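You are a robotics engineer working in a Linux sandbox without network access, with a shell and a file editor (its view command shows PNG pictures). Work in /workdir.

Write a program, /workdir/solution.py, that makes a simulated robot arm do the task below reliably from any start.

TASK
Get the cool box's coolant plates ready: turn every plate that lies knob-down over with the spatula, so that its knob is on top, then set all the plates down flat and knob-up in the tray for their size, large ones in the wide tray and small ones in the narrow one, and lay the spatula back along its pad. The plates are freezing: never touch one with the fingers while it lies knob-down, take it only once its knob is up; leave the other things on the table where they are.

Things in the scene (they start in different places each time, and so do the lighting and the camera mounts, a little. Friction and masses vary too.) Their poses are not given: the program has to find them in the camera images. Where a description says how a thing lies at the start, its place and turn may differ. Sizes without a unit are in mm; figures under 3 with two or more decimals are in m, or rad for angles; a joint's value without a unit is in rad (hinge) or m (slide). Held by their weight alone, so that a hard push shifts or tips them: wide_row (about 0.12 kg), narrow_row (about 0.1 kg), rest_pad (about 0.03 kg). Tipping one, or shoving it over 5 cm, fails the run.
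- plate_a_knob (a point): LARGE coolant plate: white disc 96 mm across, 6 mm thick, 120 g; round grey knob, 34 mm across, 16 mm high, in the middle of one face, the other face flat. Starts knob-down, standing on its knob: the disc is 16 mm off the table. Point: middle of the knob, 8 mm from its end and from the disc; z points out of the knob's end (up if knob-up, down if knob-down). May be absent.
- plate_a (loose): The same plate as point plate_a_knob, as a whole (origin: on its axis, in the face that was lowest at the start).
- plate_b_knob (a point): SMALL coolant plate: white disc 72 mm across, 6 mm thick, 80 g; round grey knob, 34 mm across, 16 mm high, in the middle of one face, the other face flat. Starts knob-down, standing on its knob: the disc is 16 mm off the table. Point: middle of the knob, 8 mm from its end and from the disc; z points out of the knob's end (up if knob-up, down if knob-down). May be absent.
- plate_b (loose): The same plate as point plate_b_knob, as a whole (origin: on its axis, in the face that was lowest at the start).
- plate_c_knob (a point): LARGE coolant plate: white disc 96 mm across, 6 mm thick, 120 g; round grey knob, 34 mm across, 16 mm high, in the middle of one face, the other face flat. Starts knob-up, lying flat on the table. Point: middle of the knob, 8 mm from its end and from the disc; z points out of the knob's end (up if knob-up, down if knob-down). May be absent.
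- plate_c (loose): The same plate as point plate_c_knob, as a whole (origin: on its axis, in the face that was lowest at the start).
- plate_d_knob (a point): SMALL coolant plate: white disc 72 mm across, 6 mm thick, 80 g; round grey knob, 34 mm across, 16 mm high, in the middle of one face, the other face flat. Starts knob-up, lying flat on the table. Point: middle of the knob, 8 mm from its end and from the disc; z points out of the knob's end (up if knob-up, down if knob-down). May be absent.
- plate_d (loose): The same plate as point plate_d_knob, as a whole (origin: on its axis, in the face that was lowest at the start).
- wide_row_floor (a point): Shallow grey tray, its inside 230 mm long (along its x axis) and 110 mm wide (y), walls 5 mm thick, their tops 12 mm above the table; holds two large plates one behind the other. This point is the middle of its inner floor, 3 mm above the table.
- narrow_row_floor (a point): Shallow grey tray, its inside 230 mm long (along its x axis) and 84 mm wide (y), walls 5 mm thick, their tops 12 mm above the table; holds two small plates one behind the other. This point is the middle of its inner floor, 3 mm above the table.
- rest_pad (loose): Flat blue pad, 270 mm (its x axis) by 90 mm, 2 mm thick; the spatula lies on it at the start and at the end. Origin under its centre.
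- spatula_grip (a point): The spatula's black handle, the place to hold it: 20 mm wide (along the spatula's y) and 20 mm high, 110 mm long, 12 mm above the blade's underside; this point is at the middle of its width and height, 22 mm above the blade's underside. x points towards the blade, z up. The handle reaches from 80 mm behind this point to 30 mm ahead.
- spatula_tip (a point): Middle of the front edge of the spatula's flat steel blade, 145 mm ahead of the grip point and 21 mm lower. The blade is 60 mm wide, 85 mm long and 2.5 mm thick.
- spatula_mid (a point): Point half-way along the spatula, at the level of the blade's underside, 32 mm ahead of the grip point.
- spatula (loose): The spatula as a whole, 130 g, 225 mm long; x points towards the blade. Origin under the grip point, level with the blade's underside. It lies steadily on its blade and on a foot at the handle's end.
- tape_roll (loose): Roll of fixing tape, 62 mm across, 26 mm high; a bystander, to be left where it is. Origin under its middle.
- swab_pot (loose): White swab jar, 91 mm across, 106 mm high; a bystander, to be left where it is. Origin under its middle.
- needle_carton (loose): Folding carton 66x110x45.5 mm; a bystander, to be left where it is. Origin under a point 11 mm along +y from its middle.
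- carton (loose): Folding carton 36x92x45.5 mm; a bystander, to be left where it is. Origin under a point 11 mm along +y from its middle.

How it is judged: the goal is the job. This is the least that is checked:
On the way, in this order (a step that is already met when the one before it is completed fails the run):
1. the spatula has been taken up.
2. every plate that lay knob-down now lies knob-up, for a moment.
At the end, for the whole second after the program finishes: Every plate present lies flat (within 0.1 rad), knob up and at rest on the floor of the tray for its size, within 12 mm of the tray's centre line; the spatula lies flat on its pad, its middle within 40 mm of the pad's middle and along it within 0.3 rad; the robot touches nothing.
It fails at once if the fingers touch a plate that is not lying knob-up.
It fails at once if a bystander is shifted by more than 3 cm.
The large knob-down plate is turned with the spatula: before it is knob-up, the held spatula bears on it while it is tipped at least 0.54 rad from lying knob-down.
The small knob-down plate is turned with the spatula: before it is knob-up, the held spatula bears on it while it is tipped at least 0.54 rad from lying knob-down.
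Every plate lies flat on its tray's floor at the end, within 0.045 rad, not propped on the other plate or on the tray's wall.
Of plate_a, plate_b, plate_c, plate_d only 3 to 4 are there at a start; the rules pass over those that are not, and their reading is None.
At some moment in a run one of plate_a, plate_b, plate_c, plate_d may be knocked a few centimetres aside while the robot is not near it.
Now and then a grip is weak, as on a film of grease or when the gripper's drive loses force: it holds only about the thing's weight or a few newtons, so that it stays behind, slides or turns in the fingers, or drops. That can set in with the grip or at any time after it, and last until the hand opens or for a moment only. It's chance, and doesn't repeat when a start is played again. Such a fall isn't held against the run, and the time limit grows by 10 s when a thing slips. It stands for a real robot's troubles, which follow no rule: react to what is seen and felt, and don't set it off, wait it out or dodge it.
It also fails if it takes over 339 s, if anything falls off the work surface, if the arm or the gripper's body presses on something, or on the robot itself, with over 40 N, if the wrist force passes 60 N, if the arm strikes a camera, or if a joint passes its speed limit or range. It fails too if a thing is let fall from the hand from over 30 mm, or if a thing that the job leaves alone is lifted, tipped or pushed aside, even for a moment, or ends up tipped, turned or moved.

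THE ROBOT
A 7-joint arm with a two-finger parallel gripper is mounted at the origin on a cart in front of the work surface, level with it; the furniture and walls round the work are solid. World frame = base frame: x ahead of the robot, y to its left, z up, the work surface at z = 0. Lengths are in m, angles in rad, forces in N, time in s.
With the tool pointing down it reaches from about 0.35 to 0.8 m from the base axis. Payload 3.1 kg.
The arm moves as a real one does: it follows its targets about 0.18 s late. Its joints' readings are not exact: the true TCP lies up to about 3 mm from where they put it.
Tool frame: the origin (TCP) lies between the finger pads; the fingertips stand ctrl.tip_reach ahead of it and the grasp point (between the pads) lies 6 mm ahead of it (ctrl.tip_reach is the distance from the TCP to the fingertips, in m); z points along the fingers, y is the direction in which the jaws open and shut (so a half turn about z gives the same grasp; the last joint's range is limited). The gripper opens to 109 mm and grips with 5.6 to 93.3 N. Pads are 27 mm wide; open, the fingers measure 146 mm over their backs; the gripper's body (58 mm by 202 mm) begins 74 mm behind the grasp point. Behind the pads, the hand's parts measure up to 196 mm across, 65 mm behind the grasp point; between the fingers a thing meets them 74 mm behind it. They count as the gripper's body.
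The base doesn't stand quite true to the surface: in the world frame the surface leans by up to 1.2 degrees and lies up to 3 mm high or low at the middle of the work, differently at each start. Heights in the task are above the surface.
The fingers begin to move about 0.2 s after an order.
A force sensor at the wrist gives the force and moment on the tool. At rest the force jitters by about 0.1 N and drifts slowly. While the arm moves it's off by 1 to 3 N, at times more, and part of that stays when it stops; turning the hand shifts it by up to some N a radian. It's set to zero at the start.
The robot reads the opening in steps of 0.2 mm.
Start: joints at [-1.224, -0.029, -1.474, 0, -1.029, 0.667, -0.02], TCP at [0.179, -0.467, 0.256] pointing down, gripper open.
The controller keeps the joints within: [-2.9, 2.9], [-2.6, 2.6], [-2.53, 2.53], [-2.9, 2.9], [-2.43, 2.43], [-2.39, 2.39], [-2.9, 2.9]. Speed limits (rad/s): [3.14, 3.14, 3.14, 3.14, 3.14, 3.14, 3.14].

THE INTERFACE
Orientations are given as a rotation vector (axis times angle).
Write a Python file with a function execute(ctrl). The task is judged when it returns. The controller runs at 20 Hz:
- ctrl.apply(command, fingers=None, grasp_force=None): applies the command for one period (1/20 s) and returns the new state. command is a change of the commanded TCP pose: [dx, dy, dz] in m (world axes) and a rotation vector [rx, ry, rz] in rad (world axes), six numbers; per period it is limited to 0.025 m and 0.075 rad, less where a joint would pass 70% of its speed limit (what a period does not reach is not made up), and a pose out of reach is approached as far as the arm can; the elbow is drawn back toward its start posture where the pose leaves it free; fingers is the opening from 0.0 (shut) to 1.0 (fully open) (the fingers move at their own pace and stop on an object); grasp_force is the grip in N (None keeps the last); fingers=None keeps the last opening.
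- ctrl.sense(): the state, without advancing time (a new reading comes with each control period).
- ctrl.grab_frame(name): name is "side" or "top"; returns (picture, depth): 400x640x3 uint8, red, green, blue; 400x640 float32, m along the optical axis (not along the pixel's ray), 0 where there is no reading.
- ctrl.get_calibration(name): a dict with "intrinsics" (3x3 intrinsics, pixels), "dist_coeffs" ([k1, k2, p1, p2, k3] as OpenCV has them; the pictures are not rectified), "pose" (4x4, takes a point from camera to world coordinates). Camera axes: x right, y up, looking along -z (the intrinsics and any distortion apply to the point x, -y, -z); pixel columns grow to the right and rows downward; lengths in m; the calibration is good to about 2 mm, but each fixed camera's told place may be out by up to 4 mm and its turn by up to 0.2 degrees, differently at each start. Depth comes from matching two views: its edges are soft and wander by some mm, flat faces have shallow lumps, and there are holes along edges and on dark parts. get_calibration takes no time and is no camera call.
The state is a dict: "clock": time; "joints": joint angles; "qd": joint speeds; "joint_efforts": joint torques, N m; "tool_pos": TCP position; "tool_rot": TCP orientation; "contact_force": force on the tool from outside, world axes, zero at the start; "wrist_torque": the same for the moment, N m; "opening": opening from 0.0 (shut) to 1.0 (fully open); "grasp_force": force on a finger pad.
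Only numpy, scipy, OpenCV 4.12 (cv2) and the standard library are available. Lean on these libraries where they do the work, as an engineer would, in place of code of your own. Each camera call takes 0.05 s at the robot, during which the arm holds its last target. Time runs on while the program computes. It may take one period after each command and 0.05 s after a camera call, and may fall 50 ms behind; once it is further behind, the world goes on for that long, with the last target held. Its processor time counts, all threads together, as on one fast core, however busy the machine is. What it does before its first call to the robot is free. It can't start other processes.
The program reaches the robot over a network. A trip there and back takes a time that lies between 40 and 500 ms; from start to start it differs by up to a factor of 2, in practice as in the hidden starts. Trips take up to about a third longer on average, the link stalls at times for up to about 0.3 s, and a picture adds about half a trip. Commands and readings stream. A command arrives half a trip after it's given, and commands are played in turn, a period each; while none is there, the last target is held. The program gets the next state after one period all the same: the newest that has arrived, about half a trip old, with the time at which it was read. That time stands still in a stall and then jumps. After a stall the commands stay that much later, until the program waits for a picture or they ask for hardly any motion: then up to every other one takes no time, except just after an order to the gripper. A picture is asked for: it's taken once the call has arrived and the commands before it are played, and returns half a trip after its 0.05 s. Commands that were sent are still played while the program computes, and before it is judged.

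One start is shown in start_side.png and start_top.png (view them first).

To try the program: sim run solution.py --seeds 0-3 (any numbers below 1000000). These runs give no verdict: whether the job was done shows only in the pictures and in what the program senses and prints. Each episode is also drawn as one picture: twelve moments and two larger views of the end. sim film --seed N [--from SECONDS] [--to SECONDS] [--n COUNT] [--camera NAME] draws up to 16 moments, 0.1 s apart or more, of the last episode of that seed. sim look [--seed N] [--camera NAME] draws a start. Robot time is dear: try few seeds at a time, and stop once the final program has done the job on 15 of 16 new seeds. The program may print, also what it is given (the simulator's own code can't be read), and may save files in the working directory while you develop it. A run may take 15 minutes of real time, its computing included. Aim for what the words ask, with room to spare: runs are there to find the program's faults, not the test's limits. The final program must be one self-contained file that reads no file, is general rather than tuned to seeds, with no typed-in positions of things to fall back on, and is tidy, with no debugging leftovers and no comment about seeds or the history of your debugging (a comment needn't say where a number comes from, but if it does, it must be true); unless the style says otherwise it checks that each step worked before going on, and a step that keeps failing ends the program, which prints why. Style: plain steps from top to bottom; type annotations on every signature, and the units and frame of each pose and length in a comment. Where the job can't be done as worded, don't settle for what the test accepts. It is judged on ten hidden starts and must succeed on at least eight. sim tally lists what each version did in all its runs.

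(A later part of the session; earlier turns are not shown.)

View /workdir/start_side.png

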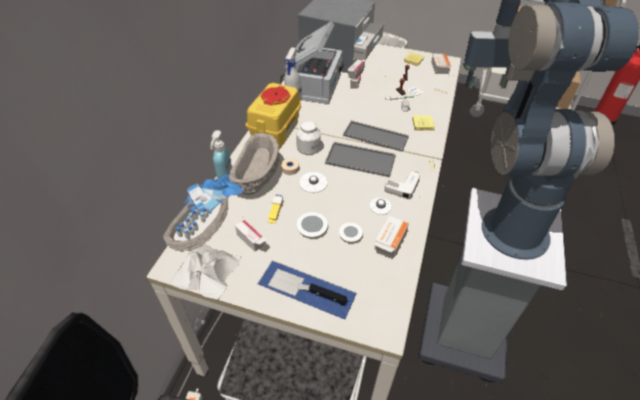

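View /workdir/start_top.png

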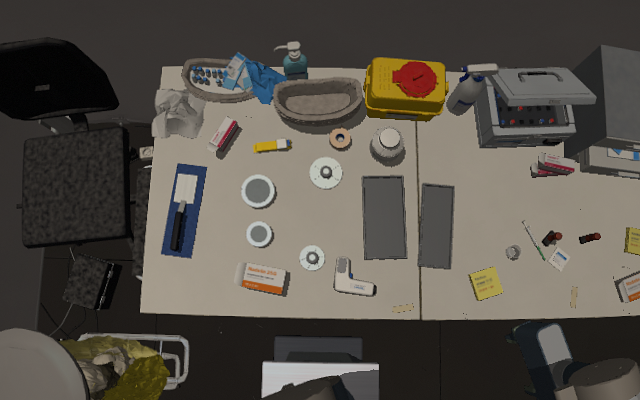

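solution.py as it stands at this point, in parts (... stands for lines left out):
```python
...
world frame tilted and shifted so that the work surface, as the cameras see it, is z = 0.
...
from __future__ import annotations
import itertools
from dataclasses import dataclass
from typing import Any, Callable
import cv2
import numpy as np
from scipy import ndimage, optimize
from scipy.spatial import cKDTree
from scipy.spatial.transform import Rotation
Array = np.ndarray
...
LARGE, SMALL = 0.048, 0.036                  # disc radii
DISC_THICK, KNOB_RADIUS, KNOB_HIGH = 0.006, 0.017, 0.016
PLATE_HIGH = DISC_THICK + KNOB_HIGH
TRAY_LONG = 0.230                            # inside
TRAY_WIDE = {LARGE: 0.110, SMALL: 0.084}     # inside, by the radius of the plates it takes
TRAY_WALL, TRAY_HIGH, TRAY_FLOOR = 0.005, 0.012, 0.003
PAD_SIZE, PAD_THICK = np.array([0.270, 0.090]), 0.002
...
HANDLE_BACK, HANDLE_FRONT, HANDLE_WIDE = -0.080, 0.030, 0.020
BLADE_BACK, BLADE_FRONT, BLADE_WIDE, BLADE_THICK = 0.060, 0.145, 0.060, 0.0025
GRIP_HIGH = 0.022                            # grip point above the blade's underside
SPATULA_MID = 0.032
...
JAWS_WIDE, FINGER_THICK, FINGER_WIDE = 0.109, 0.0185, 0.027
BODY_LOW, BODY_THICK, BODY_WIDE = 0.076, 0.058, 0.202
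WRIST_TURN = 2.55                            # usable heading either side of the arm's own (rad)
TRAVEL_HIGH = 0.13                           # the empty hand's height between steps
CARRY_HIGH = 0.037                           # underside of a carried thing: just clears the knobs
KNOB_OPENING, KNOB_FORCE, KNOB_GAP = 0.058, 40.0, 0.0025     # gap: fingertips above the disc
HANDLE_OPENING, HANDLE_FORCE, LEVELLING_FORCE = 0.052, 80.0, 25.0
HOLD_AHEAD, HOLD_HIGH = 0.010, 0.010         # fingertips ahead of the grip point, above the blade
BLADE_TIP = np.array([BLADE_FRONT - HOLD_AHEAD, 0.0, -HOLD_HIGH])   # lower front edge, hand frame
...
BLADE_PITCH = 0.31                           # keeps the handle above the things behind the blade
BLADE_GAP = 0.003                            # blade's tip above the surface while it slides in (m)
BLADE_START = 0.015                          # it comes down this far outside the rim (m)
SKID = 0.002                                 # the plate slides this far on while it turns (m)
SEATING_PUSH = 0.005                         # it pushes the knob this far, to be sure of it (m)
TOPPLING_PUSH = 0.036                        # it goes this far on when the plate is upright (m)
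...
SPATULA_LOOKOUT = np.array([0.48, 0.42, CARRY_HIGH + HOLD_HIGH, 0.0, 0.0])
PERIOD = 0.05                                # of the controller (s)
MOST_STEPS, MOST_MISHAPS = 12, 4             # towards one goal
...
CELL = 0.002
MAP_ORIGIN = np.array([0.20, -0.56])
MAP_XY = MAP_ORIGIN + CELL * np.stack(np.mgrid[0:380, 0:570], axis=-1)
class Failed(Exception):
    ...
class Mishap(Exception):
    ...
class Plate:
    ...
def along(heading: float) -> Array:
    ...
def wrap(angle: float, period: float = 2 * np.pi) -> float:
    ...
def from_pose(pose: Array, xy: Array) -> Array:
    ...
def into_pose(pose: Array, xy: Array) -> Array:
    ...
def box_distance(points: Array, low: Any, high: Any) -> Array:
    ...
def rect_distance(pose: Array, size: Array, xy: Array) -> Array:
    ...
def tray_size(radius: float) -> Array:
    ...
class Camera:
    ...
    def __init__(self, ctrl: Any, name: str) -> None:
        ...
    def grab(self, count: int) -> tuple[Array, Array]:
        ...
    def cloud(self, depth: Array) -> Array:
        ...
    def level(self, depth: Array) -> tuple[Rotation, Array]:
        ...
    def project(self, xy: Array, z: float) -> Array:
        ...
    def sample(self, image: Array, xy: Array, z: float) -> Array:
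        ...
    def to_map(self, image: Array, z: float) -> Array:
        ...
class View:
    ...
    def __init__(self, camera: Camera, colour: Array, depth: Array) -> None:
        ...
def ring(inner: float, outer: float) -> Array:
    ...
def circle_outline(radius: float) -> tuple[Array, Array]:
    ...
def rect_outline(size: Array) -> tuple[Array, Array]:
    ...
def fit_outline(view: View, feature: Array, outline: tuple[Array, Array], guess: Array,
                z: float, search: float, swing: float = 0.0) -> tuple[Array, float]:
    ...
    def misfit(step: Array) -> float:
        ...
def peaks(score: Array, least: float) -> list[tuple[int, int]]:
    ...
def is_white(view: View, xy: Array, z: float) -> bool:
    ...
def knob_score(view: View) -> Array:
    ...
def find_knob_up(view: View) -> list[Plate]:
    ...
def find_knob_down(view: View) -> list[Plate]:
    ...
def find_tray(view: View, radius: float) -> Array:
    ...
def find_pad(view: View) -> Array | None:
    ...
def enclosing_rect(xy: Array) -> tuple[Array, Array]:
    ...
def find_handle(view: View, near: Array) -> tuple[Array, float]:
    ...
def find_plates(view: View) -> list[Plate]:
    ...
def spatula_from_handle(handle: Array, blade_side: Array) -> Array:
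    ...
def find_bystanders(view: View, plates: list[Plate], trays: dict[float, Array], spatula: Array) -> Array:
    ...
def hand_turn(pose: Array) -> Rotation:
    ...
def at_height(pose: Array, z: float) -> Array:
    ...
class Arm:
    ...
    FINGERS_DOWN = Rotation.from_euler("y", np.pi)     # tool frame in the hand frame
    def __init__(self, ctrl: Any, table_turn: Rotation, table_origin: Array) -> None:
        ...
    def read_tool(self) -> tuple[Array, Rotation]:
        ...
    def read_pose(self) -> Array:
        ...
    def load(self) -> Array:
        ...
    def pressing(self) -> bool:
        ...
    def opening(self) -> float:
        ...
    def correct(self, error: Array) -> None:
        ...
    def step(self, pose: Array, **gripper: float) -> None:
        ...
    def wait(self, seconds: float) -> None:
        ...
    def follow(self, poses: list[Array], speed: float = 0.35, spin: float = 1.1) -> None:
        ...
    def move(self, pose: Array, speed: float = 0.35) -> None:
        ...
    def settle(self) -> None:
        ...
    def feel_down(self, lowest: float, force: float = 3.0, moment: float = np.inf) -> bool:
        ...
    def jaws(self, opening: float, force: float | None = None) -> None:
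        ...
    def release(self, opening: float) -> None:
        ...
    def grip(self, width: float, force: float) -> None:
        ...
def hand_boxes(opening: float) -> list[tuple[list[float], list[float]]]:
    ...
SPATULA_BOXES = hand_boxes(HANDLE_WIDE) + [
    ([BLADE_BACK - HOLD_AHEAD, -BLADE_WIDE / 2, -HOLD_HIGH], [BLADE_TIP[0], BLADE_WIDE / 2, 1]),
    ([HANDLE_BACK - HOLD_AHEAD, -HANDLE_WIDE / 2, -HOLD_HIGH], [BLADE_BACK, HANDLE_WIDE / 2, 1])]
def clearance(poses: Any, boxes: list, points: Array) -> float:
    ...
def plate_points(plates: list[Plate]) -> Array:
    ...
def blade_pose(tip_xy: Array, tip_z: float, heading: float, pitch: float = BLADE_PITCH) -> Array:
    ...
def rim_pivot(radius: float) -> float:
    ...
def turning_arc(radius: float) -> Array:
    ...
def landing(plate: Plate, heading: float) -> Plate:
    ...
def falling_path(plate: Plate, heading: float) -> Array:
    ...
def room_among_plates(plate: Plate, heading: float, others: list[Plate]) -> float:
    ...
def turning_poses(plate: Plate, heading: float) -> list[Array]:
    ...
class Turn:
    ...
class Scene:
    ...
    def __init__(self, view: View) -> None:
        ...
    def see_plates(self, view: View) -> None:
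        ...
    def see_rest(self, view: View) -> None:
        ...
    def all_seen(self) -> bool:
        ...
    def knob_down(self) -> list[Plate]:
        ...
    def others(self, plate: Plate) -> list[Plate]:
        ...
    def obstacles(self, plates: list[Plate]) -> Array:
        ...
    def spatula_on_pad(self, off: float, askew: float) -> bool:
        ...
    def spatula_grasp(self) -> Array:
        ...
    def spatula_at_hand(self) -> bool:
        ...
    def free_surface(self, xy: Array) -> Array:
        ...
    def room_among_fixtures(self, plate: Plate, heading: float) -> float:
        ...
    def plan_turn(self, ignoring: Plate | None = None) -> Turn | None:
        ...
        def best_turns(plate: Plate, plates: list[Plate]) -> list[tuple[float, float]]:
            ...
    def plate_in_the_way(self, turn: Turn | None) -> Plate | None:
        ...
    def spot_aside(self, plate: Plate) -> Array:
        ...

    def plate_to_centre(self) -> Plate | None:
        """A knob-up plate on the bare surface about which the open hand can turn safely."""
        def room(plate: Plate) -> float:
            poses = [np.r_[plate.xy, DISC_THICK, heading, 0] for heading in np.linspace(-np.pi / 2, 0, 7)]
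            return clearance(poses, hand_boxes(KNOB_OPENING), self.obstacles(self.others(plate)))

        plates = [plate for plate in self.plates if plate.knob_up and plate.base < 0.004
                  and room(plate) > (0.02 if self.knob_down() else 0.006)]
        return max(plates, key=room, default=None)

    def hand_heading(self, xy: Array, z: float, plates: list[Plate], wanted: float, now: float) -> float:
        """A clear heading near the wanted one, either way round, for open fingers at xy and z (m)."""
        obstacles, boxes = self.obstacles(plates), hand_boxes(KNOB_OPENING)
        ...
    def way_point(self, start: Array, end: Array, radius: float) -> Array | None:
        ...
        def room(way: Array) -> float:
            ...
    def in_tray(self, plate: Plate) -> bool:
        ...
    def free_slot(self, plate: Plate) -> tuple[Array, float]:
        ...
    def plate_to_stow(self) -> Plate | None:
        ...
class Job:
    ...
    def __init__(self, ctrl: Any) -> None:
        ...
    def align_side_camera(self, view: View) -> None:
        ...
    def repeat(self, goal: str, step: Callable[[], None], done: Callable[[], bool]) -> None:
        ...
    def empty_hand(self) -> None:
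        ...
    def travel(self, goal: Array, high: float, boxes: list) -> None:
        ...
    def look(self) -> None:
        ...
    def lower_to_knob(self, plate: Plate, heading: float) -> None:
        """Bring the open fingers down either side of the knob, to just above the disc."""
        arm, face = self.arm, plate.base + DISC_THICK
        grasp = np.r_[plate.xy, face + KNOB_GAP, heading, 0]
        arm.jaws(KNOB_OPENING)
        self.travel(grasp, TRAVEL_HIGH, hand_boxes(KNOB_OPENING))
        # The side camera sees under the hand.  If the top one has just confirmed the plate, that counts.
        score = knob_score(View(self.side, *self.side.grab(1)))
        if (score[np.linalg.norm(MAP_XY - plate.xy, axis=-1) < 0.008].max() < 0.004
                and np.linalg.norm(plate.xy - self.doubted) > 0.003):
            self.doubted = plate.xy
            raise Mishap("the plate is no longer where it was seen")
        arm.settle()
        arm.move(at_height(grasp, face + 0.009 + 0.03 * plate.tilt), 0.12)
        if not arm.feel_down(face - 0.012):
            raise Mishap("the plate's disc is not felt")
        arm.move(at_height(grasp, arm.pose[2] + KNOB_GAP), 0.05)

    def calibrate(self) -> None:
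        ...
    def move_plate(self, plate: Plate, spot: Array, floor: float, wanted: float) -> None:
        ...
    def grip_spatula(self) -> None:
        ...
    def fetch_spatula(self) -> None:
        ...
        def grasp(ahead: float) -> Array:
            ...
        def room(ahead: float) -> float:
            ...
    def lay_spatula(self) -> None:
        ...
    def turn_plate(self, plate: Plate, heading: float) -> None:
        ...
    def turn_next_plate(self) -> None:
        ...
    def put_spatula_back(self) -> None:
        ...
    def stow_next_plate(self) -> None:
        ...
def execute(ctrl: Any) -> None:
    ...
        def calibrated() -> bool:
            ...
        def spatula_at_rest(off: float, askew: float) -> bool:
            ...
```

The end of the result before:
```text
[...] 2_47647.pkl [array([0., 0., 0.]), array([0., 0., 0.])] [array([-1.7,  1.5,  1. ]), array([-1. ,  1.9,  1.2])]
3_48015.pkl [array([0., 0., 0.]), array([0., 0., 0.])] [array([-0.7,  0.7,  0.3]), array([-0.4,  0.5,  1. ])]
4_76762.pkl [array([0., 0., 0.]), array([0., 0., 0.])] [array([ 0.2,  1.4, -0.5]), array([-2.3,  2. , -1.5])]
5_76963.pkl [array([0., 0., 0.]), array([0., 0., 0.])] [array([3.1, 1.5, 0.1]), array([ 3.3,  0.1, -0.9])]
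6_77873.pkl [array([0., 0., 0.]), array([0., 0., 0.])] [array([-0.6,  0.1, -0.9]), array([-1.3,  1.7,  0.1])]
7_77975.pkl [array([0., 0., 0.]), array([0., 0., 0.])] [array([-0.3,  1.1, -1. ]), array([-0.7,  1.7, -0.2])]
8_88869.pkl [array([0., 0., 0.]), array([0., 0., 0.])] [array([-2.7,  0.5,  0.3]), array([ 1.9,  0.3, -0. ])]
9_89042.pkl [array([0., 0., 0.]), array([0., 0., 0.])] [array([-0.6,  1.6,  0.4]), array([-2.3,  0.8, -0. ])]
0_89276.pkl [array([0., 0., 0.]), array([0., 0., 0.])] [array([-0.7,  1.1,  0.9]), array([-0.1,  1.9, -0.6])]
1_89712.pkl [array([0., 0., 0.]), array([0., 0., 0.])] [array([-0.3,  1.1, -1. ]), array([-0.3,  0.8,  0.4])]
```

```bash
cd /workdir; python3 - <<'E'
s=open('solution.py').read()
def rep(a,b):
    global s
    assert s.count(a)==1,(s.count(a),a); s=s.replace(a,b)
rep("""if plate.knob_up and plate.base < 0.004
""","""if plate.knob_up and plate.base < 0.004 and not self.in_tray(plate)
""")
rep("""        arm.jaws(KNOB_OPENING)
""","""        if clearance([grasp], hand_boxes(KNOB_OPENING), plate_points(self.scene.knob_down())) < 0.006:
            raise Failed("a knob cannot be reached without touching a plate that lies knob-down")
        arm.jaws(KNOB_OPENING)
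""")
open('solution.py','w').write(s)
E
sed -n 1,75p solution.py; echo ...; sed -n '/^def find_plates/,/^class Turn/p' solution.py; awk 'length>115{print FILENAME": "FNR": "length}' solution.py
```

```bash
cd /workdir; sed -n '/^class Job/,$p' solution.py
```

```text
"""Turn the knob-down coolant plates over with the spatula, then put all plates in their trays.

Units: m, rad, N, s.  Unless a comment says otherwise, positions are in the TABLE frame: the
world frame tilted and shifted so that the work surface, as the cameras see it, is z = 0.
A flat pose is (x, y, heading).
"""
from __future__ import annotations

import itertools
from dataclasses import dataclass
from typing import Any, Callable

import cv2
import numpy as np
from scipy import ndimage, optimize
from scipy.spatial import cKDTree
from scipy.spatial.transform import Rotation

Array = np.ndarray

# Sizes of the things (m).
LARGE, SMALL = 0.048, 0.036                  # disc radii
DISC_THICK, KNOB_RADIUS, KNOB_HIGH = 0.006, 0.017, 0.016
PLATE_HIGH = DISC_THICK + KNOB_HIGH
TRAY_LONG = 0.230                            # inside
TRAY_WIDE = {LARGE: 0.110, SMALL: 0.084}     # inside, by the radius of the plates it takes
TRAY_WALL, TRAY_HIGH, TRAY_FLOOR = 0.005, 0.012, 0.003
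PAD_SIZE, PAD_THICK = np.array([0.270, 0.090]), 0.002
# Spatula frame: origin at the grip point, x towards the blade, z up (m).
HANDLE_BACK, HANDLE_FRONT, HANDLE_WIDE = -0.080, 0.030, 0.020
BLADE_BACK, BLADE_FRONT, BLADE_WIDE, BLADE_THICK = 0.060, 0.145, 0.060, 0.0025
GRIP_HIGH = 0.022                            # grip point above the blade's underside
SPATULA_MID = 0.032

# The hand (m).  A hand pose is (x, y, z, heading, pitch) of the point between the fingertips.
# Hand frame: origin there, z up the fingers, y along the jaws; pitch lowers its x axis.
JAWS_WIDE, FINGER_THICK, FINGER_WIDE = 0.109, 0.0185, 0.027
BODY_LOW, BODY_THICK, BODY_WIDE = 0.076, 0.058, 0.202
WRIST_TURN = 2.55                            # usable heading either side of the arm's own (rad)
TRAVEL_HIGH = 0.13                           # the empty hand's height between steps
CARRY_HIGH = 0.037                           # underside of a carried thing: just clears the knobs
KNOB_OPENING, KNOB_FORCE, KNOB_GAP = 0.058, 40.0, 0.0025     # gap: fingertips above the disc
HANDLE_OPENING, HANDLE_FORCE, LEVELLING_FORCE = 0.052, 80.0, 25.0
HOLD_AHEAD, HOLD_HIGH = 0.010, 0.010         # fingertips ahead of the grip point, above the blade
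BLADE_TIP = np.array([BLADE_FRONT - HOLD_AHEAD, 0.0, -HOLD_HIGH])   # lower front edge, hand frame

# Turning a plate over.
BLADE_PITCH = 0.31                           # keeps the handle above the things behind the blade
BLADE_GAP = 0.003                            # blade's tip above the surface while it slides in (m)
BLADE_START = 0.015                          # it comes down this far outside the rim (m)
SKID = 0.002                                 # the plate slides this far on while it turns (m)
SEATING_PUSH = 0.005                         # it pushes the knob this far, to be sure of it (m)
TOPPLING_PUSH = 0.036                        # it goes this far on when the plate is upright (m)
# Hand pose from which, spatula in hand, the arm hides no plate from the top camera.
SPATULA_LOOKOUT = np.array([0.48, 0.42, CARRY_HIGH + HOLD_HIGH, 0.0, 0.0])

PERIOD = 0.05                                # of the controller (s)
MOST_STEPS, MOST_MISHAPS = 12, 4             # towards one goal

# Map of the surface within the arm's reach (m): rows run along x, columns along y.
CELL = 0.002
MAP_ORIGIN = np.array([0.20, -0.56])
MAP_XY = MAP_ORIGIN + CELL * np.stack(np.mgrid[0:380, 0:570], axis=-1)


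class Failed(Exception):
    """A step could not be done; the message says why."""


class Mishap(Exception):
    """Something went wrong that looking again and another try may mend."""


@dataclass
class Plate:
...
def find_plates(view: View) -> list[Plate]:
    return find_knob_up(view) + find_knob_down(view)


def spatula_from_handle(handle: Array, blade_side: Array) -> Array:
    """Flat pose of the grip point, given the handle's and a rough direction of the blade."""
    heading = wrap(handle[2] + (0 if along(handle[2]) @ blade_side > 0 else np.pi))
    return np.r_[handle[:2] - along(heading) * (HANDLE_BACK + HANDLE_FRONT) / 2, heading]


def find_bystanders(view: View, plates: list[Plate], trays: dict[float, Array], spatula: Array) -> Array:
    """Points (m) on all that stands on the surface and is no part of the job, and off its edge."""
    height, place = cv2.medianBlur(view.height, 5), view.camera.place
    seen = np.isfinite(view.points[..., 2])
    # What lies beyond the edge is marked where its ray crosses the surface.
    beyond = view.points[seen & (height < -0.05)]
    points = np.vstack([view.points[seen & (height > 0.008)],
                        place + (beyond - place) * place[2] / (place[2] - beyond[:, 2:])])
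    xy = points[:, :2]
    on_arm = (points[:, 2] > 0.2) & (np.linalg.norm(xy, axis=1) < 0.7)
    keep = (box_distance(xy, MAP_XY[0, 0], MAP_XY[-1, -1]) < 0.03) & ~on_arm
    job = rect_distance(np.r_[from_pose(spatula, [SPATULA_MID, 0]), spatula[2]], np.array([0.225, BLADE_WIDE]), xy)
    for plate in plates:
        job = np.minimum(job, np.linalg.norm(xy - plate.xy, axis=1) - plate.radius)
    for radius, tray in trays.items():
        job = np.minimum(job, rect_distance(tray, tray_size(radius), xy))
    points = points[keep & ((job > 0.010) | (points[:, 2] > 0.042))]
    return points[np.unique(np.round(points / 0.005), axis=0, return_index=True)[1]]


# ------------------------------------------------------------------------------- moving

def hand_turn(pose: Array) -> Rotation:
    """Turn of the hand frame for a hand pose."""
    return Rotation.from_euler("ZY", pose[3:5])


def at_height(pose: Array, z: float) -> Array:
    return np.r_[pose[:2], z, pose[3:]]


class Arm:
    """Moves the hand through hand poses in the table frame."""

    FINGERS_DOWN = Rotation.from_euler("y", np.pi)     # tool frame in the hand frame

    def __init__(self, ctrl: Any, table_turn: Rotation, table_origin: Array) -> None:
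        self.ctrl, self.table_turn, self.table_origin = ctrl, table_turn, table_origin
        self.error = np.zeros(3)           # where the arm finds a point less where the camera sees it (m)
        self.held: float | None = None     # the jaws' opening (m) on the thing held
        self.state = ctrl.sense()
        self.sent = self.read_tool()       # commanded TCP position (m) and turn, world frame
        self.pose = self.read_pose()       # commanded hand pose
        self.home = self.pose.copy()

    def read_tool(self) -> tuple[Array, Rotation]:
        return np.array(self.state["tool_pos"]), Rotation.from_rotvec(self.state["tool_rot"])

    def read_pose(self) -> Array:
        """The hand pose by the newest reading."""
        position, turn = self.read_tool()
        tips = position + turn.apply([0, 0, self.ctrl.tip_reach])
        angles = (self.table_turn.inv() * turn * self.FINGERS_DOWN.inv()).as_euler("ZYX")
        return np.r_[self.table_turn.inv().apply(tips - self.table_origin) - self.error, angles[:2]]

    def load(self) -> Array:
        """Force (N) and moment (N m) on the tool, world axes."""
        return np.r_[self.state["contact_force"], self.state["wrist_torque"]]

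    def pressing(self) -> bool:
        return bool(np.linalg.norm(self.state["contact_force"]) > 28)

    def opening(self) -> float:
        """Gap between the jaws (m)."""
        return self.state["opening"] * JAWS_WIDE

    def correct(self, error: Array) -> None:
        """Take in a newly measured part (m) of the error between arm and camera; moves nothing."""
        self.error += error
        self.pose[:3] -= error

    def step(self, pose: Array, **gripper: float) -> None:
        """Command a hand pose for one period."""
        turn = self.table_turn * hand_turn(pose) * self.FINGERS_DOWN
        position = (self.table_turn.apply(pose[:3] + self.error) + self.table_origin
                    - turn.apply([0, 0, self.ctrl.tip_reach]))
        command = np.r_[position - self.sent[0], (turn * self.sent[1].inv()).as_rotvec()]
        self.state = self.ctrl.apply(command, **gripper)
        self.sent, self.pose = (position, turn), pose.copy()
        if self.held is not None and self.opening() < self.held - 0.008:
            self.held = None
            raise Mishap("the thing in the hand has slipped out")

    def wait(self, seconds: float) -> None:
        for _ in range(round(seconds / PERIOD)):
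            self.step(self.pose)

    def follow(self, poses: list[Array], speed: float = 0.35, spin: float = 1.1) -> None:
        """Go through hand poses from rest to rest, no faster than speed (m/s) and spin (rad/s)."""
        path = np.vstack([self.pose, *poses])
        legs = np.diff(path, axis=0)
        times = np.r_[0, np.cumsum(np.maximum(np.linalg.norm(legs[:, :3], axis=1) / speed,
                                              np.linalg.norm(legs[:, 3:], axis=1) / spin) + 1e-9)]
        backing_off = self.pressing()
        ramp = 8                           # periods of speeding up, and of slowing down
        cruise = max(int(np.ceil(times[-1] / PERIOD)), 1)
        pace = np.convolve(np.ones(cruise), np.hanning(ramp + 2)[1:-1])
        for time in times[-1] * np.cumsum(pace) / pace.sum():
            self.step(np.array([np.interp(time, times, column) for column in path.T]))
            if self.pressing() and not backing_off:
                self.move(at_height(self.pose, self.read_pose()[2] + 0.02))
                raise Mishap("the hand ran into something")

    def move(self, pose: Array, speed: float = 0.35) -> None:
        self.follow([pose], speed)

    def settle(self) -> None:
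        """Wait until the arm is at its target; if it rests freely beside it, aim again from there."""
        for _ in range(3):
            for _ in range(30):
                position, turn = self.read_tool()
                if (np.linalg.norm(position - self.sent[0]) < 0.0008
                        and (turn * self.sent[1].inv()).magnitude() < 0.004):
                    return
                self.step(self.pose)
            if np.linalg.norm(self.state["contact_force"]) > 8:
                break
            if np.abs(self.state["qd"]).max() < 0.03:
                self.sent = self.read_tool()
                self.step(self.pose)
        raise Mishap("the arm does not reach its target")

    def feel_down(self, lowest: float, force: float = 3.0, moment: float = np.inf) -> bool:
        """Creep down until the tool meets something, or the fingertips are at height lowest (m).

        Meeting means that the upward force (N) or the tipping moment (N m) grows by so much.
        The target never leads the reading by much, which bounds the force whatever the delay.
        """
        self.settle()
        readings = []
        for _ in range(4):
            self.step(self.pose)
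            readings.append(self.load())
        free = np.mean(readings, axis=0)
        for _ in range(400):
            z = self.read_pose()[2]
            felt = self.load() - free
            if felt[2] > force or np.linalg.norm(felt[3:5]) > moment:
                self.step(at_height(self.pose, z))
                return True
            if z < lowest + 0.0005:
                break
            self.step(at_height(self.pose, max(self.pose[2] - 0.0004, z - 0.0028, lowest)))
        return False

    def jaws(self, opening: float, force: float | None = None) -> None:
        """Order an opening (m), with a grip force (N), without waiting for it."""
        self.held = None
        self.step(self.pose, fingers=opening / JAWS_WIDE, grasp_force=force)

    def release(self, opening: float) -> None:
        """Open the jaws to an opening (m) and wait for them."""
        self.jaws(opening)
        for _ in range(60):
            if abs(self.opening() - opening) < 0.002:
                return
            self.step(self.pose)
        raise Mishap("the jaws do not open")

    def grip(self, width: float, force: float) -> None:
        """Shut the jaws with a force (N) on a thing that should be so wide (m)."""
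        openings = [self.opening()]
        self.jaws(0.0, force)
        for _ in range(80):
            self.step(self.pose)
            openings.append(self.opening())
            if len(openings) > 6 and openings[-7] - openings[-1] < 0.0005 and openings[-1] < width + 0.005:
                break
        if abs(self.opening() - width) > 0.005:
            raise Mishap(f"the jaws shut to {openings[-1] * 1000:.0f} mm, not {width * 1000:.0f} mm")
        self.held = self.opening()


# ------------------------------------------------------------------------------- planning

def hand_boxes(opening: float) -> list[tuple[list[float], list[float]]]:
    """Corners (m, hand frame) of the room that the fingers and the body take, and all above it."""
    half = opening / 2 + FINGER_THICK
    return [([-FINGER_WIDE / 2, -half, 0], [FINGER_WIDE / 2, half, 1]),
            ([-BODY_THICK / 2, -BODY_WIDE / 2, BODY_LOW], [BODY_THICK / 2, BODY_WIDE / 2, 1])]


SPATULA_BOXES = hand_boxes(HANDLE_WIDE) + [
    ([BLADE_BACK - HOLD_AHEAD, -BLADE_WIDE / 2, -HOLD_HIGH], [BLADE_TIP[0], BLADE_WIDE / 2, 1]),
    ([HANDLE_BACK - HOLD_AHEAD, -HANDLE_WIDE / 2, -HOLD_HIGH], [BLADE_BACK, HANDLE_WIDE / 2, 1])]


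def clearance(poses: Any, boxes: list, points: Array) -> float:
    """Least distance (m, at most 0.05) from points to boxes of the hand frame over hand poses."""
    least = 0.05
    for pose in poses:
        near = points[(np.abs(points[:, :2] - pose[:2]).max(axis=1) < 0.21) & (points[:, 2] > 0.003)]
        local = (near - pose[:3]) @ hand_turn(pose).as_matrix()
        least = min(least, *(box_distance(local, *box).min(initial=least) for box in boxes))
    return least


def plate_points(plates: list[Plate]) -> Array:
    """Points (m) round the tops of the plates' discs and knobs."""
    rings = [np.zeros((0, 3))]
    for plate in plates:
        top = plate.base + PLATE_HIGH
        for radius, z in ((plate.radius, top - KNOB_HIGH * plate.knob_up), (KNOB_RADIUS, top)):
            rings.append(np.c_[plate.xy + circle_outline(radius)[0], np.full(72, z)])
    return np.vstack(rings)


def blade_pose(tip_xy: Array, tip_z: float, heading: float, pitch: float = BLADE_PITCH) -> Array:
    """Hand pose that puts the lower front edge of the held blade at a point (m)."""
    pose = np.r_[tip_xy, tip_z, heading, pitch]
    pose[:3] -= hand_turn(pose).apply(BLADE_TIP)
    return pose


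def rim_pivot(radius: float) -> float:
    """How far (m) beyond a knob-down plate's centre its rim meets the surface when it is tipped."""
    return KNOB_RADIUS + np.hypot(radius - KNOB_RADIUS, KNOB_HIGH)


def turning_arc(radius: float) -> Array:
    """Path (ahead of the plate's centre, height; m) of the blade's upper edge that turns a plate.

    The plate rocks on its knob's far edge until its rim is down, then swings up about the rim.
    The edge creeps outwards under the disc, so that its friction lifts rather than shoves.
    Once the plate is upright the edge goes on level, clear above the knob, until the plate falls.
    """
    rocked, path = np.arctan2(KNOB_HIGH, radius - KNOB_RADIUS), []
    for tilt in np.linspace(0, np.pi / 2, 32):
        out = np.interp(tilt, [0, np.pi / 2], [KNOB_RADIUS + 0.002, 0.8 * radius])    # from the axis
        up_disc, off_disc = np.array([-np.cos(tilt), np.sin(tilt)]), np.array([np.sin(tilt), np.cos(tilt)])
        if tilt < rocked:
            path.append([KNOB_RADIUS, 0] + (KNOB_RADIUS + out) * up_disc + KNOB_HIGH * off_disc)
        else:
            path.append([rim_pivot(radius), 0] + (radius + out) * up_disc)
    return np.array(path + [path[-1] + [TOPPLING_PUSH, 0]])


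def landing(plate: Plate, heading: float) -> Plate:
    """The plate as it will lie after being turned over towards a heading."""
    ahead = SEATING_PUSH + rim_pivot(plate.radius) + DISC_THICK + plate.radius + SKID
    return Plate(plate.xy + ahead * along(heading), plate.radius, True)


def falling_path(plate: Plate, heading: float) -> Array:
    """Centres (m) of discs that cover where the plate comes down, and a little beyond."""
    landed = landing(plate, heading).xy
    return np.array([plate.xy + 0.6 * (landed - plate.xy), landed, landed + 0.008 * along(heading)])


def room_among_plates(plate: Plate, heading: float, others: list[Plate]) -> float:
    """Room to spare (m) for turning a plate towards a heading, as far as other plates decide it."""
    start = blade_pose(plate.xy - (plate.radius + BLADE_START) * along(heading), BLADE_GAP, heading)
    blade, fall = clearance([start], SPATULA_BOXES, plate_points(others)), falling_path(plate, heading)
    return min([3 * (blade - 0.004)] + [
        np.linalg.norm(fall - other.xy, axis=1).min() - plate.radius - other.radius for other in others])


def turning_poses(plate: Plate, heading: float) -> list[Array]:
    """Hand poses of a turn: the blade down outside the rim, at the knob, and along the arc.

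    The spatula levels out as its tip rises, so that the handle stays low.
    """
    path = [(-plate.radius - BLADE_START, BLADE_GAP), (SEATING_PUSH - KNOB_RADIUS, BLADE_GAP)]
    path += [(SEATING_PUSH + ahead, z - BLADE_THICK) for ahead, z in turning_arc(plate.radius)]
    return [blade_pose(plate.xy + ahead * along(heading), z, heading,
                       np.interp(z, [KNOB_HIGH, 0.09], [BLADE_PITCH, 0.05])) for ahead, z in path]


@dataclass
class Turn:
solution.py: 378: 117
solution.py: 802: 116
```

```text
class Job:
    """The robot, its cameras and the scene, with the steps of the job."""

    def __init__(self, ctrl: Any) -> None:
        self.top, self.side = Camera(ctrl, "top"), Camera(ctrl, "side")
        colour, depth = self.top.grab(4)
        self.arm = Arm(ctrl, *self.top.level(depth))
        self.scene = Scene(View(self.top, colour, depth))
        colour, depth = self.side.grab(2)
        self.side.level(depth)
        self.align_side_camera(View(self.side, colour, depth))
        self.calibrated = False
        self.hold: Array | None = None     # with the spatula in hand: fingertips' x and height on it (m)
        self.doubted = np.zeros(2)         # where the side camera last missed a knob (m)

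    def align_side_camera(self, view: View) -> None:
        """Shift the side camera so that it sees the knobs where the top camera does."""
        knobs = np.array([MAP_XY[cell] for cell in peaks(knob_score(view), 0.005)]).reshape(-1, 2)
        shifts = [shift for plate in self.scene.plates if plate.knob_up
                  for shift in plate.xy - knobs if np.linalg.norm(shift) < 0.025]
        if shifts:
            self.side.place[:2] += np.mean(shifts, axis=0)
            self.side.lookups.clear()

    def repeat(self, goal: str, step: Callable[[], None], done: Callable[[], bool]) -> None:
        """Do a step until its goal is seen to be met, starting afresh after a mishap."""
        mishaps = 0
        for _ in range(MOST_STEPS):
            if done():
                return
            try:
                step()
            except Mishap as mishap:
                print(f"While trying to {goal}: {mishap}.")
                self.empty_hand()
                self.look()
                mishaps += 1
                if mishaps > MOST_MISHAPS and not done():
                    raise Failed(f"could not {goal}: {mishap}") from None
        if not done():
            raise Failed(f"could not {goal} in {MOST_STEPS} steps")

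    def empty_hand(self) -> None:
        """Put down whatever is still held, and open the jaws."""
        arm = self.arm
        try:
            if arm.held is not None and self.hold is not None:
                self.lay_spatula()
            elif arm.held is not None:
                arm.feel_down(0.0)
        except Mishap:
            if arm.held is not None:
                raise
        if self.hold is not None:
            self.hold, self.scene.spatula = None, arm.pose[[0, 1, 3]]
        arm.release(HANDLE_OPENING)

    def travel(self, goal: Array, high: float, boxes: list) -> None:
        """Go up, then across to above a hand pose, at height high (m) or more if things are in the way."""
        arm, obstacles = self.arm, self.scene.obstacles(self.scene.plates)
        for z in high + np.arange(0, 0.16, 0.02):
            start, end = at_height(arm.pose, max(z, arm.pose[2])), at_height(goal, max(z, goal[2]))
            if clearance(np.linspace(start, end, 12), boxes, obstacles) > 0.012:
                break
        if start[2] > arm.pose[2] + 0.001:
            arm.move(start, 0.15)
        arm.move(end, 0.35 if arm.held is None else 0.25)

    def look(self) -> None:
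        """Take the arm out of the top camera's way and find the things again."""
        if self.hold is None:
            self.travel(self.arm.home, TRAVEL_HIGH, hand_boxes(KNOB_OPENING))
        else:
            self.travel(SPATULA_LOOKOUT, CARRY_HIGH + HOLD_HIGH, SPATULA_BOXES)
        self.arm.wait(0.2)
        for frames in (2, 5):
            view = View(self.top, *self.top.grab(frames))
            self.scene.see_plates(view)
            if self.scene.all_seen():
                break
        if self.hold is None:
            self.scene.see_rest(view)

    def lower_to_knob(self, plate: Plate, heading: float) -> None:
        """Bring the open fingers down either side of the knob, to just above the disc."""
        arm, face = self.arm, plate.base + DISC_THICK
        grasp = np.r_[plate.xy, face + KNOB_GAP, heading, 0]
        if clearance([grasp], hand_boxes(KNOB_OPENING), plate_points(self.scene.knob_down())) < 0.006:
            raise Failed("a knob cannot be reached without touching a plate that lies knob-down")
        arm.jaws(KNOB_OPENING)
        self.travel(grasp, TRAVEL_HIGH, hand_boxes(KNOB_OPENING))
        # The side camera sees under the hand.  If the top one has just confirmed the plate, that counts.
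        score = knob_score(View(self.side, *self.side.grab(1)))
        if (score[np.linalg.norm(MAP_XY - plate.xy, axis=-1) < 0.008].max() < 0.004
                and np.linalg.norm(plate.xy - self.doubted) > 0.003):
            self.doubted = plate.xy
            raise Mishap("the plate is no longer where it was seen")
        arm.settle()
        arm.move(at_height(grasp, face + 0.009 + 0.03 * plate.tilt), 0.12)
        if not arm.feel_down(face - 0.012):
            raise Mishap("the plate's disc is not felt")
        arm.move(at_height(grasp, arm.pose[2] + KNOB_GAP), 0.05)

    def calibrate(self) -> None:
        """Centre a plate between the jaws both ways, and see where the camera then puts it."""
        arm, plate = self.arm, self.scene.plate_to_centre()
        self.lower_to_knob(plate, -np.pi / 2)
        rise = arm.pose[2] - KNOB_GAP - DISC_THICK
        for heading in (-np.pi / 2, 0.0):
            arm.move(np.r_[arm.pose[:3], heading, 0])
            arm.grip(2 * KNOB_RADIUS, KNOB_FORCE)
            arm.release(KNOB_OPENING)
        self.look()
        shift = min((plate.xy - seen.xy for seen in self.scene.plates), key=np.linalg.norm)
        if np.linalg.norm(shift) > 0.015:
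            raise Mishap("the plate is not where the jaws left it")
        arm.correct(np.r_[shift, rise])
        self.calibrated = True

    def move_plate(self, plate: Plate, spot: Array, floor: float, wanted: float) -> None:
        """Take a plate by its knob and set it down at a spot (m) on a floor of that height (m).

        The hand keeps near the wanted heading (rad) as far as the things round about allow.
        """
        arm, scene, above = self.arm, self.scene, DISC_THICK + KNOB_GAP
        others, r = scene.others(plate), plate.radius
        heading = scene.hand_heading(spot, floor + above, others, wanted, arm.pose[3])
        self.lower_to_knob(plate, scene.hand_heading(plate.xy, above, others, heading, heading))
        arm.grip(2 * KNOB_RADIUS, KNOB_FORCE)
        scene.plates = others
        boxes = hand_boxes(2 * KNOB_RADIUS) + [([-0.9 * r, -0.9 * r, -above], [0.9 * r, 0.9 * r, 1])]
        way = scene.way_point(plate.xy, spot, r)
        if way is not None:
            self.travel(np.r_[way, 0, (arm.pose[3] + heading) / 2, 0], CARRY_HIGH + above, boxes)
        rest = np.r_[spot, floor + above, heading, 0]
        self.travel(rest, CARRY_HIGH + above, boxes)
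        arm.move(at_height(rest, rest[2] + 0.020), 0.08)
        if not arm.feel_down(rest[2] - 0.012):
            raise Mishap("the plate does not meet the floor")
        arm.release(2 * KNOB_RADIUS + 0.012)
        self.look()

    def grip_spatula(self) -> None:
        """Grip the spatula lying on its pad, at a height found by touch beside the handle."""
        arm, grasp = self.arm, self.scene.spatula_grasp()
        arm.jaws(HANDLE_OPENING)
        self.travel(grasp, TRAVEL_HIGH, hand_boxes(HANDLE_OPENING))
        arm.settle()
        arm.move(at_height(grasp, PAD_THICK + 0.010), 0.12)
        if not arm.feel_down(PAD_THICK - 0.012):
            raise Mishap("nothing is felt beside the spatula")
        if not self.calibrated:
            arm.correct(np.array([0, 0, arm.pose[2] - PAD_THICK]))
        arm.move(at_height(grasp, arm.pose[2] + HOLD_HIGH), 0.05)
        arm.settle()
        arm.grip(HANDLE_WIDE, HANDLE_FORCE)
        self.hold = np.array([HOLD_AHEAD, HOLD_HIGH])

    def fetch_spatula(self) -> None:
        """Take the spatula from wherever it lies, by a free part of its handle, back to its pad."""
        arm, scene, opening = self.arm, self.scene, HANDLE_WIDE + 0.02
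        obstacles = np.vstack([scene.beside_handle, plate_points(scene.knob_down())])
        heading = scene.spatula[2]
        if scene.handle_top < GRIP_HIGH + 0.003:
            raise Failed("the spatula has fallen on its back")

        def grasp(ahead: float) -> Array:
            return np.r_[from_pose(scene.spatula, [ahead, 0]), scene.handle_top - 0.018, heading, 0]

        def room(ahead: float) -> float:
            return min(clearance([grasp(ahead)], hand_boxes(opening), obstacles), 0.012)

        ahead = max(np.arange(HOLD_AHEAD, HANDLE_BACK + 0.01, -0.01), key=room)
        if room(ahead) < 0.003 or abs(heading - np.arctan2(scene.spatula[1], scene.spatula[0])) > 2.85:
            raise Failed("the spatula lies where it cannot be taken safely")
        arm.jaws(opening)
        self.travel(grasp(ahead), TRAVEL_HIGH, hand_boxes(opening))
        arm.move(at_height(grasp(ahead), scene.handle_top + 0.008), 0.12)
        arm.feel_down(grasp(ahead)[2])
        arm.grip(HANDLE_WIDE, HANDLE_FORCE)
        self.hold = np.array([ahead, GRIP_HIGH + HANDLE_WIDE / 2 - 0.018])
        self.lay_spatula()
        self.look()
        if not scene.spatula_on_pad(0.04, 0.3):
            raise Mishap("the spatula does not lie flat on its pad")

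    def lay_spatula(self) -> None:
        """Lay the held spatula along the pad, as near its middle as the plates allow, and let go."""
        arm, pad, plates = self.arm, self.scene.pad, plate_points(self.scene.plates)
        ahead, high = self.hold
        boxes = SPATULA_BOXES + hand_boxes(HANDLE_OPENING)
        rests = [np.r_[from_pose(pad, [ahead - SPATULA_MID, aside]), PAD_THICK + high, pad[2], 0]
                 for aside in (0, 0.012, -0.012, 0.024, -0.024)]
        rest = max(rests, key=lambda pose: min(clearance([at_height(pose, 0.005)], boxes, plates), 0.012))
        self.travel(rest, CARRY_HIGH + high, SPATULA_BOXES)
        # A light grip lets the pad level a spatula that has turned in the fingers.
        arm.step(arm.pose, grasp_force=LEVELLING_FORCE)
        arm.move(at_height(rest, rest[2] + 0.015), 0.06)
        arm.feel_down(rest[2] - 0.008, force=8.0)
        arm.release(HANDLE_WIDE + 0.02)
        self.hold, self.scene.spatula = None, rest[[0, 1, 3]]

    def turn_plate(self, plate: Plate, heading: float) -> None:
        """Slide the blade under the rim up to the knob, then lift the plate up and over."""
        arm = self.arm
        start, seated, *arc = turning_poses(plate, heading)
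        tip = plate.xy - (plate.radius + BLADE_START) * along(heading)
        self.travel(blade_pose(tip, CARRY_HIGH, heading, 0.0), CARRY_HIGH + HOLD_HIGH, SPATULA_BOXES)
        arm.follow([at_height(start, start[2] + 0.006)], speed=0.08, spin=0.4)
        if not arm.feel_down(start[2] - BLADE_GAP - 0.007, moment=0.12):
            raise Mishap("the blade does not meet the surface")
        rise = np.array([0, 0, arm.pose[2] - start[2] + BLADE_GAP, 0, 0])
        arm.move(start + rise, 0.05)
        arm.move(seated + rise, 0.04)
        arm.follow([pose + rise for pose in arc], speed=0.06)
        arm.wait(0.3)

    def turn_next_plate(self) -> None:
        """Turn one more plate over, or do what that needs first: make room, or take the spatula."""
        scene = self.scene
        seen, knob_down = len(scene.plates), len(scene.knob_down())
        turn = scene.plan_turn()
        blocker = scene.plate_in_the_way(turn)
        if blocker is not None and self.hold is not None:
            self.lay_spatula()
            self.look()
        elif blocker is not None:
            self.move_plate(blocker, scene.spot_aside(blocker), 0.0, -np.pi / 2)
        elif turn is None:
            raise Failed("there is no room to turn a plate over")
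        elif self.hold is None and not scene.spatula_at_hand():
            self.fetch_spatula()
        elif self.hold is None:
            self.grip_spatula()
            self.look()
        else:
            self.turn_plate(turn.plate, turn.heading)
            self.look()
            if len(scene.knob_down()) >= knob_down:
                raise Mishap("the plate still lies knob-down")
        if self.hold is not None and len(scene.plates) < seen:
            raise Mishap("a plate is out of sight")

    def put_spatula_back(self) -> None:
        if self.hold is None:
            self.fetch_spatula()
        else:
            self.lay_spatula()
            self.look()

    def stow_next_plate(self) -> None:
        """Set one more plate down in its tray, and learn from a near miss."""
        scene = self.scene
        plate = scene.plate_to_stow()
        slot = scene.free_slot(plate)[0]
        # With the jaws along the tray, an error across it is the same at the pick and at the place.
        self.move_plate(plate, slot, TRAY_FLOOR, scene.trays[plate.radius][2] - np.pi / 2)
        miss = min((slot - seen.xy for seen in scene.plates), key=np.linalg.norm, default=np.zeros(2))
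        if 0.003 < np.linalg.norm(miss) < 0.012:
            self.arm.correct(np.r_[miss / 2, 0])


def execute(ctrl: Any) -> None:
    """Do the job; if a step keeps failing, stop and print why."""
    try:
        job = Job(ctrl)
        scene = job.scene

        def calibrated() -> bool:
            return job.calibrated or scene.plate_to_centre() is None

        def spatula_at_rest(off: float, askew: float) -> bool:
            return job.hold is None and scene.spatula_on_pad(off, askew)

        # A further round mends what a knock or a drop has undone.
        for _ in range(3):
            job.repeat("match the camera to the arm", job.calibrate, calibrated)
            job.repeat("turn the plates over", job.turn_next_plate, lambda: not scene.knob_down())
            job.repeat("put the spatula back", job.put_spatula_back, lambda: spatula_at_rest(0.04, 0.3))
            job.repeat("match the camera to the arm", job.calibrate, calibrated)
            job.repeat("fill the trays", job.stow_next_plate, lambda: scene.plate_to_stow() is None)
            job.repeat("straighten the spatula", job.put_spatula_back, lambda: spatula_at_rest(0.02, 0.15))
            job.look()
            if scene.all_seen() and all(map(scene.in_tray, scene.plates)) and spatula_at_rest(0.03, 0.2):
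                print(f"Done: {len(scene.plates)} plates lie knob-up in their trays, the spatula on its pad.")
                return
        raise Failed("not every plate can be seen lying knob-up in its tray")
    except (Failed, Mishap) as reason:
        print(f"Stopped: {reason}.")
```

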